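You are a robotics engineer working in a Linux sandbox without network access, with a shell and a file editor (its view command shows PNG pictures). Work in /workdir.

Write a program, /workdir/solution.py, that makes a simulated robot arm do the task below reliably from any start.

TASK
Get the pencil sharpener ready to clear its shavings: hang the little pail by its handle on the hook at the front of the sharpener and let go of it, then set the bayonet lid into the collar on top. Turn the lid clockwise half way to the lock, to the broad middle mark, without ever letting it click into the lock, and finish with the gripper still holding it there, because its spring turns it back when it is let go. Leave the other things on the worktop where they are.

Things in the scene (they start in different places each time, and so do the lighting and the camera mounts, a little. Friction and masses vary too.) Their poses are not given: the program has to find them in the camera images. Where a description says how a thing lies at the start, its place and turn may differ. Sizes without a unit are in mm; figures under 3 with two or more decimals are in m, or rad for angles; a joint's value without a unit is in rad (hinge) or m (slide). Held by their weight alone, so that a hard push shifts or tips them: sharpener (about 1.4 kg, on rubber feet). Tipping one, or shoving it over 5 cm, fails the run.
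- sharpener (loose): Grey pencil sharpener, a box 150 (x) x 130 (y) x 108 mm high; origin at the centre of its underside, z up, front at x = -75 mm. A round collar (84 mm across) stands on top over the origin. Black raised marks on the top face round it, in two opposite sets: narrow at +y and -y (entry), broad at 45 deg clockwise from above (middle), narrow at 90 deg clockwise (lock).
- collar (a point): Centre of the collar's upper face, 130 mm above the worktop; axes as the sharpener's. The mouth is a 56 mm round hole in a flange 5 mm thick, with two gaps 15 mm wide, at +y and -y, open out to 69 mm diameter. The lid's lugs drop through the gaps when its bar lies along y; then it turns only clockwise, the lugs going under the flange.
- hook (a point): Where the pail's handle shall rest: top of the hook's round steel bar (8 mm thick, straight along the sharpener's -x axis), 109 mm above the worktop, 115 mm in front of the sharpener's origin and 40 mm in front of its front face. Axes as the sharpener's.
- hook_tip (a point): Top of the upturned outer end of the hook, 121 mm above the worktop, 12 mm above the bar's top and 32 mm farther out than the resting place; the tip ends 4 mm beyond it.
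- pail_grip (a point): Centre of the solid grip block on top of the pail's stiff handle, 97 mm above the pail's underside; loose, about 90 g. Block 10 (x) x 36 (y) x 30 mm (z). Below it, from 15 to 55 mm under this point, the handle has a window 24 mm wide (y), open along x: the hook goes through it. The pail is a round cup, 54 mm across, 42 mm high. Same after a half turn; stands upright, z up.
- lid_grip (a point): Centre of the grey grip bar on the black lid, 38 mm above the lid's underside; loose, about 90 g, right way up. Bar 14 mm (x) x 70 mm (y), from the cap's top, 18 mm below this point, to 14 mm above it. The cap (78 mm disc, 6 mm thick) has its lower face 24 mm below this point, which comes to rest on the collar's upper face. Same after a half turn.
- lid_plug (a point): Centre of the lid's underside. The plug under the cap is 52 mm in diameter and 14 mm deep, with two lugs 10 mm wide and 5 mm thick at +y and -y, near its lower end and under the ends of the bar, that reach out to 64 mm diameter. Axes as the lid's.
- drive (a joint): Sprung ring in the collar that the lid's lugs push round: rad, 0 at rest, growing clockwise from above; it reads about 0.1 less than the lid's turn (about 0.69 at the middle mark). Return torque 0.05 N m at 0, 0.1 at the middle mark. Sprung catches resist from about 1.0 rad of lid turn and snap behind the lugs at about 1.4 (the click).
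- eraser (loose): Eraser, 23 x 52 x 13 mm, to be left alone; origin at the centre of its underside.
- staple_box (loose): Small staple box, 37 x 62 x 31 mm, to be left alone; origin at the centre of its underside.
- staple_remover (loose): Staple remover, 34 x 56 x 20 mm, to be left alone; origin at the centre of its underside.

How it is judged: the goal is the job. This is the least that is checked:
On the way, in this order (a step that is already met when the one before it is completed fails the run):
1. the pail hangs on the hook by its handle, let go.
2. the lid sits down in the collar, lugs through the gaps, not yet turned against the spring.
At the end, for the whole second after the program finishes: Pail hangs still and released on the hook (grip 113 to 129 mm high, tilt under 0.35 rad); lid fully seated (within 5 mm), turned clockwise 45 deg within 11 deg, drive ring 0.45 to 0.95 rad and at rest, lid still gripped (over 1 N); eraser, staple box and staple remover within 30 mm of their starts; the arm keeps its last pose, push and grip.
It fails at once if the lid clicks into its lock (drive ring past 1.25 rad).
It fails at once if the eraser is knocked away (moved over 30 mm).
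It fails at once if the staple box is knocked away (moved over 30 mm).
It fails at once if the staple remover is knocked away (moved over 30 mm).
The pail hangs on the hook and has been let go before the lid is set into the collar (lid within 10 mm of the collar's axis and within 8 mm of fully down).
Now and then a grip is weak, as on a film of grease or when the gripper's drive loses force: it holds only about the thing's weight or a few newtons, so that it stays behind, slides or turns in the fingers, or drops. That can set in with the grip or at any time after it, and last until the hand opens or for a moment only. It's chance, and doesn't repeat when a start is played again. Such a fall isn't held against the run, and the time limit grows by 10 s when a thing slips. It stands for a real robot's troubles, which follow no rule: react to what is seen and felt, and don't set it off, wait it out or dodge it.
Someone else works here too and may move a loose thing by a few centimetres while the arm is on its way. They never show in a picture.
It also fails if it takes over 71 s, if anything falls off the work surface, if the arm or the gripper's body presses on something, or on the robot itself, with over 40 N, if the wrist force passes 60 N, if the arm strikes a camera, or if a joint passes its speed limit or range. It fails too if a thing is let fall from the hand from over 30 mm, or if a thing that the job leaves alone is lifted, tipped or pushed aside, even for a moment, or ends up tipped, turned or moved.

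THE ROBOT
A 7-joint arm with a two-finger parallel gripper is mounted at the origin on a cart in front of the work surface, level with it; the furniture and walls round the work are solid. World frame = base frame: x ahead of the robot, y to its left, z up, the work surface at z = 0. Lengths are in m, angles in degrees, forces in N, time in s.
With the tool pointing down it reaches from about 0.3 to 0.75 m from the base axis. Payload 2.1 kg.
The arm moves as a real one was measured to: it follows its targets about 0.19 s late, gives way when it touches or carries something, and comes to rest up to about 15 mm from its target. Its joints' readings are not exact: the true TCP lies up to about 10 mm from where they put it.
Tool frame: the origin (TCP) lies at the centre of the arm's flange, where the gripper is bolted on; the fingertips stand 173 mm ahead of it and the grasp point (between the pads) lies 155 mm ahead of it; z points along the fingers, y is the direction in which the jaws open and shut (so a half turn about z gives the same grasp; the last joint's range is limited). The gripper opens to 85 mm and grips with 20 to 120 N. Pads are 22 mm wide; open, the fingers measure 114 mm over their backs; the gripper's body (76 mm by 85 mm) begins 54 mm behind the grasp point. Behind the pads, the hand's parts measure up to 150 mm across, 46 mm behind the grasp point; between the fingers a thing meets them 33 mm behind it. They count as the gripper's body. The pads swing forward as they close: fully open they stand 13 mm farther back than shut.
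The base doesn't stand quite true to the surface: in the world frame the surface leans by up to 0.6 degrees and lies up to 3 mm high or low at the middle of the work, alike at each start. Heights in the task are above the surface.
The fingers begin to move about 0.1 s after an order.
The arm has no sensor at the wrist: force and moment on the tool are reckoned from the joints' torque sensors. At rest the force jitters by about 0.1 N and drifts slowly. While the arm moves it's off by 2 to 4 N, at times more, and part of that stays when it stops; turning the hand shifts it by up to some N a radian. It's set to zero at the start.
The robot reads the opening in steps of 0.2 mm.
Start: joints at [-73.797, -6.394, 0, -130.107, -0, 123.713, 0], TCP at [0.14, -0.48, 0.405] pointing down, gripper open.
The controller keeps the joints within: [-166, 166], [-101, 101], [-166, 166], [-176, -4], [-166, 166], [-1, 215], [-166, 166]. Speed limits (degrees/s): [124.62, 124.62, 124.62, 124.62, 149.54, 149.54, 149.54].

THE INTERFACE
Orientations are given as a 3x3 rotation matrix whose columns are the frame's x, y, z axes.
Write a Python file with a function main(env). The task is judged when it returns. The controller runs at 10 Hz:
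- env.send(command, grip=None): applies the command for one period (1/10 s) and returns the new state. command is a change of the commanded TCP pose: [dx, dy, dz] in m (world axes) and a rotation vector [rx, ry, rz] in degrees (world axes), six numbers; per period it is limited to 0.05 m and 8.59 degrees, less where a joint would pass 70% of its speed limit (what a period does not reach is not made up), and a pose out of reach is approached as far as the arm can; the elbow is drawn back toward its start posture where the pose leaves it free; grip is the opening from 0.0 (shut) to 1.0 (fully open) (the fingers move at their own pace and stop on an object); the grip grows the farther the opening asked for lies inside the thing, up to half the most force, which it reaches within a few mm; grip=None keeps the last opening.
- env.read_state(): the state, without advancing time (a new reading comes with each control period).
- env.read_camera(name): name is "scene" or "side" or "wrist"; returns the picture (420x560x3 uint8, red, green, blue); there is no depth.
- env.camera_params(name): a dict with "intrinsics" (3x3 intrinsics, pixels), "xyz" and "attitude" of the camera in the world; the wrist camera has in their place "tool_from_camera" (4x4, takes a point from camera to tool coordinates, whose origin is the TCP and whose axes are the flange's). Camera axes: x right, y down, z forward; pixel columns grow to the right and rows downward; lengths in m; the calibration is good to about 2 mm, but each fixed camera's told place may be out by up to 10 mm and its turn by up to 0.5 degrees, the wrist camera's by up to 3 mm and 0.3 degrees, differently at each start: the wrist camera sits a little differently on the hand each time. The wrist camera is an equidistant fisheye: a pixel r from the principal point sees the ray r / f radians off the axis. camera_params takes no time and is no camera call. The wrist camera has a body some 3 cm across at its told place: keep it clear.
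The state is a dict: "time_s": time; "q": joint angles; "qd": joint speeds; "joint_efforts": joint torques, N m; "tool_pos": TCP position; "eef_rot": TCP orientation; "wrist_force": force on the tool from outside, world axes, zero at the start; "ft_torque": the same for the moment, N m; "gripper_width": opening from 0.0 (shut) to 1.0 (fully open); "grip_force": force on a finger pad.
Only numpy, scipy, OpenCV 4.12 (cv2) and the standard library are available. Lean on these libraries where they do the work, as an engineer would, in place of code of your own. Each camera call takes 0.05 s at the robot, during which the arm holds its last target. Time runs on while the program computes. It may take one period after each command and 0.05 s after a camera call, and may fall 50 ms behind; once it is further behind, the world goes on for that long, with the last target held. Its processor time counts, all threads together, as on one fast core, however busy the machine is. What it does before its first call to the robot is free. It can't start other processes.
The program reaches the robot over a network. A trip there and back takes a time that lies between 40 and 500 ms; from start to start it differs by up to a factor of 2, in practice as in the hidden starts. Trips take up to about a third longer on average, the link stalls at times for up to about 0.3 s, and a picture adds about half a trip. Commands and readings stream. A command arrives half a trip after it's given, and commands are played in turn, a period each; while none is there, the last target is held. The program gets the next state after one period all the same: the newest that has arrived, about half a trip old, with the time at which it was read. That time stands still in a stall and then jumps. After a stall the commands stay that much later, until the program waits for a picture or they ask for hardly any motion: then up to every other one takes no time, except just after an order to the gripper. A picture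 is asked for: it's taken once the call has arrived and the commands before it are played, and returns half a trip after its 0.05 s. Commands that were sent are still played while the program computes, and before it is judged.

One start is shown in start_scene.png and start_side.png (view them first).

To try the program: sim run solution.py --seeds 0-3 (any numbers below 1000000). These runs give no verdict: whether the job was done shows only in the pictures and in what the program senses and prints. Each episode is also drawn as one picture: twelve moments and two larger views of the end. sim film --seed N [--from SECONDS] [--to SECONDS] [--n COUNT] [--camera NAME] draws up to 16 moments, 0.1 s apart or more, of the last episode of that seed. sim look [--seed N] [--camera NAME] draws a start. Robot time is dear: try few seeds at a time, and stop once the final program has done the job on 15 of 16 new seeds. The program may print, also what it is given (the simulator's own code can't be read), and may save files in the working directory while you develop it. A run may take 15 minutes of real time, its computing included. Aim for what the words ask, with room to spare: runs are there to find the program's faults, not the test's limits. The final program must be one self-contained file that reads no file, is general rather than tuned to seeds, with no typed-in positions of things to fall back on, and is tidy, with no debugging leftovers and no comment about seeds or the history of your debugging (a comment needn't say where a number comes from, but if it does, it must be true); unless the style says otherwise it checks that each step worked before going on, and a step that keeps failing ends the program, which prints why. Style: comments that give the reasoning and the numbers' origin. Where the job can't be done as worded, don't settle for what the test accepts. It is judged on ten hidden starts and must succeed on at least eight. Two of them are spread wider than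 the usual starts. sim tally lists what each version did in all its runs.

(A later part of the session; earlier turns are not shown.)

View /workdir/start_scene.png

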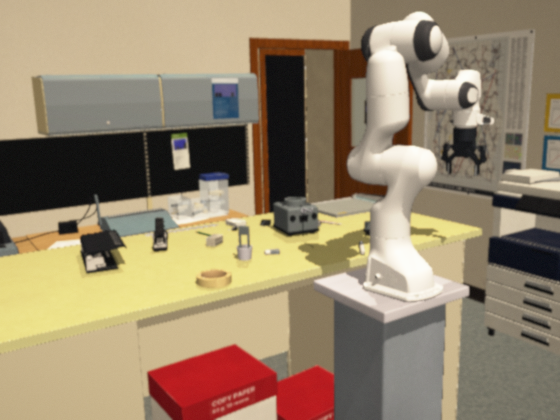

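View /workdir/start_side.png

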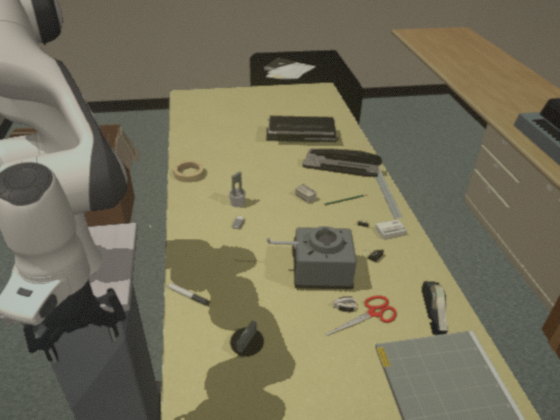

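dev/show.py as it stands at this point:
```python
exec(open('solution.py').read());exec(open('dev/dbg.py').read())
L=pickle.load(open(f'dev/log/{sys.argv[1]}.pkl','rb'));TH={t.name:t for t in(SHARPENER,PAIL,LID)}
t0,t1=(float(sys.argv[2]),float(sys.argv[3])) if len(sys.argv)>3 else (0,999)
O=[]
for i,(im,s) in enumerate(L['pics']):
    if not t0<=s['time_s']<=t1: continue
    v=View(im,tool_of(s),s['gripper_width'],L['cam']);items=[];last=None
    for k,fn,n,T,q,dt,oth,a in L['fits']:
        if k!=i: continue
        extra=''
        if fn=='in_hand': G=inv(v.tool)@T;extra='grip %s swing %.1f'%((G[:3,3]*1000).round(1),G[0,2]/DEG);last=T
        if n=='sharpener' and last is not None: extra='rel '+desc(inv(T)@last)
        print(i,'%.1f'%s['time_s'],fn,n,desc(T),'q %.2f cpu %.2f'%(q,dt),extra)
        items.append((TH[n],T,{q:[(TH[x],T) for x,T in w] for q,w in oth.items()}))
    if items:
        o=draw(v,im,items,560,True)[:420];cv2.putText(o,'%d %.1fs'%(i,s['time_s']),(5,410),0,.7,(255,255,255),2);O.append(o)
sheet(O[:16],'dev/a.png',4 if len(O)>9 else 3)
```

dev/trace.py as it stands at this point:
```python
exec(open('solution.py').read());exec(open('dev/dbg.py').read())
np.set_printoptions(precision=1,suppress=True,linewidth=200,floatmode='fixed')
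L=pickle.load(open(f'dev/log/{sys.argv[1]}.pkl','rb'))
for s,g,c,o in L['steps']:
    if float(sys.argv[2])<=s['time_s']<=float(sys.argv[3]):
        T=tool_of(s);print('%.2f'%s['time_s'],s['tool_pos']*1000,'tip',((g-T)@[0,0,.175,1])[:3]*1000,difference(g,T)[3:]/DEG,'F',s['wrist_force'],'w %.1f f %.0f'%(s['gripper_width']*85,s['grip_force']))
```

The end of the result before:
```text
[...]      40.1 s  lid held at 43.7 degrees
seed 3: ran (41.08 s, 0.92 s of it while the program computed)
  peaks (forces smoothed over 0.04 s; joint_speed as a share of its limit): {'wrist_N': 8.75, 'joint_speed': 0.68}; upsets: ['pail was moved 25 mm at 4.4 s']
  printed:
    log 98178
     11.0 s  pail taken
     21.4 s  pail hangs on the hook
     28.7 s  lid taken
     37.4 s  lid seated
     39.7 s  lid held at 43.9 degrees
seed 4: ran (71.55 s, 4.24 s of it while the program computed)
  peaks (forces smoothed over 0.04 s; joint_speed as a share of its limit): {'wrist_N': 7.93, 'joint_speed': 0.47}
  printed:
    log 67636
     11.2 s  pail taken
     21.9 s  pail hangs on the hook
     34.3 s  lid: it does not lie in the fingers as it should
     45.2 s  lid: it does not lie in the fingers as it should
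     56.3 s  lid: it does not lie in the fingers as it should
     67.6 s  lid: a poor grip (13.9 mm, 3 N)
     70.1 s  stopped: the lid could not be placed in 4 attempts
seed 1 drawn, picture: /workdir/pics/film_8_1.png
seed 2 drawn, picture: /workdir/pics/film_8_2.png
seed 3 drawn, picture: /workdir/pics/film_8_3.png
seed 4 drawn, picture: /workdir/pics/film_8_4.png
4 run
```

```bash
cd /workdir; python3 dev/show.py 79360 0 12; cp dev/a.png dev/b.png; python3 dev/show.py 67636 21 36; python3 dev/trace.py 67636 30 35;  python3 dev/trace.py 67636 65 68
```

View /workdir/dev/b.png

View /workdir/dev/a.png

```text
0 2.8 scan sharpener   650.2   -20.2    4.8 yaw   13.3 tilt  -0.2   0.1 q 0.87 cpu 0.43 
0 2.8 scan pail   479.5   165.7   -0.7 yaw   36.5 tilt  -0.1   0.0 q 0.80 cpu 0.12 
0 2.8 scan lid   484.9  -320.9   -1.0 yaw   81.7 tilt  -0.0   0.0 q 0.82 cpu 0.11 
1 4.7 follow pail   473.0   170.1   -1.8 yaw   36.5 tilt  -0.8  -0.2 q 0.94 cpu 0.06 
2 6.5 follow pail   471.9   172.9    0.0 yaw   36.7 tilt  -0.9  -0.3 q 0.98 cpu 0.06 
3 9.6 in_hand pail   472.3   173.1   21.3 yaw -143.1 tilt  -0.3   0.0 q 0.97 cpu 0.03 grip [ -1.3   1.3 260.8] swing 0.1
4 11.9 in_hand pail   438.0   -70.5   78.3 yaw -166.8 tilt   0.2  -0.1 q 0.90 cpu 0.04 grip [ -1.3   1.3 260.8] swing 0.0
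4 11.9 follow sharpener   645.8   -16.2    4.9 yaw   13.8 tilt  -0.2   0.3 q 0.53 cpu 0.31 rel  -214.6    -3.5   73.7 yaw  179.3 tilt   0.2  -0.5
8 21.9 follow sharpener   593.1    95.5    4.3 yaw  -15.9 tilt  -0.7   0.4 q 0.72 cpu 0.24 
8 21.9 find pail   481.9   128.6   24.6 yaw  -15.7 tilt  -1.2   0.6 q 1.00 cpu 0.05 
9 24.5 follow lid   562.8  -285.3   -4.5 yaw   51.8 tilt  -0.2  -0.2 q 0.62 cpu 0.24 
9 24.5 scan lid   562.7  -285.2   -4.0 yaw   51.7 tilt  -0.2  -0.2 q 0.62 cpu 0.26 
10 26.7 scan lid   557.9  -292.3   -1.4 yaw   50.6 tilt  -0.0  -0.0 q 0.78 cpu 0.47 
11 28.9 follow lid   562.8  -287.4   -4.4 yaw   52.2 tilt  -0.2  -0.2 q 0.67 cpu 0.32 
12 30.8 follow lid   561.4  -284.1   -3.6 yaw   52.1 tilt  -0.0   0.1 q 0.70 cpu 0.39 
13 34.3 in_hand lid   561.6  -283.5   14.6 yaw -127.9 tilt  -0.2   0.3 q 0.41 cpu 0.54 grip [ -1.8  -0.4 201.2] swing -0.0
30.03 [ 559.2 -286.3  262.6] tip [  5.7  -1.2 -24.5] [ 0.0 -0.7  0.2] F [ 3.0 -0.0 -0.3] w 46.7 f 0
30.13 [ 559.8 -285.8  249.8] tip [  5.4  -1.7 -14.2] [-0.0 -0.8  0.1] F [ 3.0 -0.3 -0.4] w 46.7 f 0
30.23 [ 560.2 -285.6  240.9] tip [ 5.0 -2.0 -5.3] [-0.0 -0.8  0.0] F [ 4.0 -0.4 -0.8] w 46.7 f 0
30.33 [ 560.6 -285.6  236.1] tip [ 4.6 -2.1 -0.5] [-0.1 -0.8 -0.0] F [ 3.4  0.3 -2.1] w 46.7 f 0
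30.43 [ 561.4 -285.9  234.9] tip [ 3.6 -1.9  0.7] [-0.1 -0.7 -0.0] F [ 3.9 -0.1 -1.7] w 46.7 f 0
30.53 [ 562.1 -286.3  235.6] tip [ 2.5 -1.6  0.1] [-0.2 -0.6 -0.0] F [ 3.1  0.5 -1.3] w 46.7 f 0
30.63 [ 562.5 -286.6  236.2] tip [ 1.7 -1.4 -0.6] [-0.2 -0.5  0.0] F [ 3.0  1.1 -0.8] w 46.7 f 0
31.12 [ 562.5 -287.2  236.3] tip [ 1.3 -1.1 -2.7] [-0.3 -0.3  0.1] F [ 2.9  0.8 -1.4] w 46.7 f 0
31.22 [ 562.5 -287.2  236.3] tip [ 1.1 -0.8 -6.7] [-0.3 -0.3  0.1] F [ 2.9  0.9 -1.4] w 46.7 f 0
31.32 [ 562.3 -287.1  235.9] tip [  0.9  -0.3 -12.2] [-0.3 -0.2  0.1] F [ 2.8  0.4 -1.0] w 46.7 f 0
31.43 [ 561.6 -286.9  233.7] tip [  1.2   0.1 -16.1] [-0.2 -0.2  0.0] F [ 3.0 -0.2 -0.3] w 46.7 f 0
31.52 [ 560.9 -286.4  229.6] tip [  1.6   0.4 -17.9] [-0.2 -0.2  0.0] F [ 2.5 -1.5  0.0] w 46.7 f 0
31.61 [ 560.6 -285.8  225.1] tip [  1.6   0.2 -19.4] [-0.2 -0.1 -0.0] F [ 2.7 -1.3  0.6] w 46.7 f 0
31.73 [ 560.6 -284.3  218.0] tip [  1.4  -0.7 -18.0] [-0.2 -0.1 -0.2] F [ 3.2 -0.7 -0.3] w 46.7 f 0
31.82 [ 560.9 -283.2  211.7] tip [  0.9  -1.6 -15.5] [-0.2 -0.1 -0.3] F [ 2.4 -1.4 -0.2] w 46.7 f 0
31.93 [ 561.1 -282.5  205.6] tip [  0.6  -2.2 -11.2] [-0.2 -0.1 -0.2] F [ 3.0 -2.2  1.2] w 46.7 f 0
32.02 [ 561.0 -282.3  200.8] tip [ 0.7 -2.5 -6.3] [-0.2 -0.1 -0.1] F [ 2.8 -0.6  0.5] w 46.7 f 0
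32.12 [ 561.0 -282.5  196.8] tip [ 0.7 -2.2 -2.4] [-0.2 -0.1  0.1] F [ 1.0 -2.0 -0.6] w 46.7 f 0
32.22 [ 561.2 -282.9  195.3] tip [ 0.6 -1.7 -0.8] [-0.2 -0.1  0.2] F [ 1.6 -1.5 -0.5] w 46.7 f 0
32.33 [ 561.3 -283.6  195.1] tip [ 0.4 -0.6 -0.7] [-0.0 -0.1  0.1] F [ 1.5 -0.5 -1.3] w 46.7 f 0
32.42 [ 561.5 -284.3  195.6] tip [ 0.3  0.4 -1.1] [ 0.1 -0.1 -0.1] F [ 2.1 -0.4 -1.7] w 46.7 f 0
32.51 [ 561.5 -284.6  195.8] tip [ 0.2  1.0 -1.3] [ 0.2 -0.1 -0.2] F [ 2.1 -0.5 -1.6] w 46.7 f 0
32.62 [ 561.6 -284.6  195.7] tip [-0.0  0.7 -1.3] [ 0.1 -0.0 -0.2] F [ 2.3 -0.3 -1.6] w 46.2 f 0
32.73 [ 561.6 -284.8  196.2] tip [-0.4  0.6 -1.7] [-0.0  0.1 -0.1] F [ 2.5 -1.5  1.3] w 31.2 f 0
32.82 [ 561.4 -286.0  196.9] tip [-0.7  1.9 -2.5] [ 0.0  0.2 -0.0] F [2.4 0.2 2.9] w 17.3 f 2
32.92 [ 561.9 -285.5  197.2] tip [-1.4  1.5 -2.8] [0.0 0.3 0.1] F [ 1.5 -0.9  0.5] w 13.1 f 59
33.02 [ 561.9 -285.5  197.2] tip [-1.4  1.5 -2.8] [0.1 0.3 0.2] F [ 2.5 -1.1  0.8] w 13.1 f 59
33.12 [ 562.0 -285.2  197.2] tip [-1.4  1.5 -0.1] [0.1 0.3 0.2] F [ 2.3 -0.9  0.8] w 13.1 f 59
33.23 [ 562.1 -285.0  197.2] tip [-1.4  1.5  5.2] [0.2 0.2 0.1] F [ 2.3 -1.0  1.2] w 13.1 f 59
33.32 [ 562.2 -284.8  197.3] tip [-1.4  1.5 13.2] [0.3 0.2 0.0] F [ 2.4 -1.2  0.0] w 13.1 f 59
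33.42 [ 562.4 -284.6  197.6] tip [-1.6  1.4 18.5] [ 0.3  0.2 -0.0] F [ 2.3 -0.7 -2.2] w 13.1 f 59
33.52 [ 562.8 -284.4  199.9] tip [-2.3  1.1 19.2] [ 0.3  0.3 -0.1] F [ 3.2 -1.1 -1.2] w 13.1 f 59
33.61 [ 563.1 -284.3  204.0] tip [-2.7  0.9 15.4] [ 0.2  0.3 -0.1] F [ 3.3 -1.3 -2.0] w 13.1 f 59
33.73 [ 563.3 -284.5  210.9] tip [-3.2  0.9  8.6] [ 0.2  0.4 -0.0] F [ 3.1 -2.4 -0.7] w 13.1 f 59
33.83 [ 563.3 -284.8  215.2] tip [-3.3  1.2  4.2] [ 0.2  0.5 -0.0] F [ 3.5 -1.2  0.0] w 13.1 f 59
33.84 [ 563.2 -284.8  215.7] tip [-3.2  1.2  3.7] [ 0.2  0.5 -0.0] F [ 3.5 -1.0 -0.1] w 13.1 f 59
34.71 [ 561.9 -284.3  215.8] tip [0.0 0.1 0.0] [ 0.0 -0.0 -0.0] F [ 3.5 -0.9 -0.8] w 13.1 f 59
34.81 [ 561.9 -284.3  215.8] tip [ 0.1 -0.1  0.3] [ 0.1  0.0 -0.1] F [ 3.4 -0.9 -1.0] w 13.1 f 59
34.91 [ 561.9 -284.1  215.8] tip [ 0.1 -0.5  0.6] [ 0.1  0.1 -0.1] F [ 3.5 -1.1 -0.9] w 13.1 f 59
65.02 [ 556.9 -283.6  223.8] tip [  1.1   0.5 -18.7] [-0.1 -0.1  0.1] F [ 4.3 -1.6 -0.3] w 46.7 f 0
65.12 [ 556.6 -283.4  216.6] tip [  1.7   0.6 -17.1] [-0.1 -0.1  0.2] F [ 3.7 -1.2  0.5] w 46.7 f 0
65.22 [ 556.4 -283.4  210.1] tip [  2.0   0.7 -14.1] [-0.1 -0.1  0.2] F [ 3.5 -0.2  0.6] w 46.7 f 0
65.32 [ 556.2 -283.3  204.6] tip [  2.2   0.7 -10.2] [-0.1 -0.1  0.2] F [ 3.8 -0.3  0.3] w 46.7 f 0
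65.42 [ 556.4 -283.2  199.9] tip [ 2.2  0.5 -5.5] [-0.1 -0.1  0.2] F [ 2.8 -0.2 -0.4] w 46.7 f 0
65.53 [ 556.9 -283.1  197.1] tip [ 1.6  0.5 -2.7] [-0.1 -0.1  0.1] F [ 3.6 -0.1 -0.4] w 46.7 f 0
65.61 [ 557.4 -283.1  195.7] tip [ 1.0  0.5 -1.3] [-0.1 -0.1  0.1] F [ 3.4 -0.7 -0.6] w 46.7 f 0
65.72 [ 557.9 -283.1  195.0] tip [ 0.4  0.5 -0.7] [-0.1 -0.1  0.1] F [ 2.5 -1.2 -0.4] w 46.7 f 0
65.83 [ 558.2 -283.3  195.2] tip [-0.1  0.7 -0.8] [-0.0 -0.0  0.1] F [ 3.0 -1.3 -0.6] w 46.7 f 0
65.91 [ 558.3 -283.3  195.3] tip [-0.3  0.8 -1.0] [-0.0  0.0  0.1] F [ 2.7 -0.9 -0.7] w 46.7 f 0
66.02 [ 558.4 -283.3  195.3] tip [-0.3  0.8 -1.0] [-0.0  0.0  0.1] F [ 2.6 -1.0 -0.5] w 46.7 f 0
66.12 [ 558.4 -283.3  195.4] tip [-0.3  0.8 -1.0] [-0.0  0.0  0.1] F [ 2.0 -1.2  1.5] w 38.5 f 1
66.22 [ 558.6 -283.5  196.6] tip [-1.0  1.3 -2.2] [0.0 0.2 0.1] F [ 2.2 -2.0  2.3] w 23.7 f 1
66.33 [ 558.9 -283.5  197.2] tip [-1.5  1.4 -2.9] [0.1 0.3 0.1] F [ 3.1 -0.6 -0.3] w 13.1 f 59
66.42 [ 558.8 -283.4  197.0] tip [-1.4  1.2 -2.7] [0.1 0.2 0.1] F [ 3.3 -0.5  0.1] w 13.9 f 8
66.52 [ 558.8 -283.4  197.0] tip [-1.4  1.2 -2.6] [0.1 0.2 0.1] F [ 3.2 -0.4  0.1] w 13.9 f 3
66.62 [ 558.8 -283.4  197.0] tip [-1.4  1.2 -2.7] [0.1 0.2 0.1] F [ 3.2 -0.5  0.1] w 13.9 f 3
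66.71 [ 558.8 -283.4  197.0] tip [-1.4  1.2 -2.7] [0.1 0.2 0.1] F [ 3.2 -0.4  0.1] w 13.9 f 3
66.83 [ 558.8 -283.4  197.0] tip [-1.4  1.2 -2.7] [0.1 0.2 0.1] F [ 3.2 -0.5  0.1] w 13.9 f 3
66.92 [ 558.8 -283.4  197.0] tip [-1.4  1.2 -2.7] [0.1 0.2 0.1] F [ 3.3 -0.5  0.1] w 13.9 f 3
67.03 [ 558.8 -283.4  197.0] tip [-1.4  1.2 -2.7] [0.1 0.2 0.1] F [ 3.2 -0.5  0.1] w 13.9 f 3
67.12 [ 558.8 -283.4  197.0] tip [-1.4  1.2 -2.7] [0.1 0.2 0.1] F [ 3.2 -0.5  0.1] w 13.9 f 3
67.22 [ 558.8 -283.4  197.0] tip [-1.4  1.2 -2.7] [0.1 0.2 0.1] F [ 3.3 -0.5  0.1] w 13.9 f 3
67.33 [ 558.8 -283.4  197.0] tip [-1.4  1.2 -2.7] [0.1 0.2 0.1] F [ 3.3 -0.5  0.1] w 13.9 f 3
67.42 [ 558.8 -283.4  197.0] tip [-1.4  1.2 -2.7] [0.1 0.2 0.1] F [ 3.2 -0.5  0.1] w 13.9 f 3
67.53 [ 558.8 -283.3  197.0] tip [-1.4  1.2 -2.7] [0.1 0.2 0.1] F [ 3.2 -0.6  0.1] w 13.9 f 3
67.62 [ 558.8 -283.4  197.0] tip [-1.4  1.2 -2.7] [0.1 0.2 0.1] F [ 3.3 -0.5  0.1] w 13.9 f 3
67.72 [ 558.8 -283.4  197.0] tip [-1.4  1.2 -2.7] [0.1 0.2 0.1] F [ 3.2 -0.6  0.1] w 13.9 f 3
67.81 [ 558.8 -283.4  197.0] tip [-1.4  1.2 -2.7] [0.1 0.2 0.1] F [ 3.3 -0.5  0.1] w 13.9 f 3
67.92 [ 558.8 -283.3  196.9] tip [-1.3  1.1 -2.5] [0.1 0.2 0.1] F [ 2.9 -0.9 -0.5] w 22.2 f 0
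```

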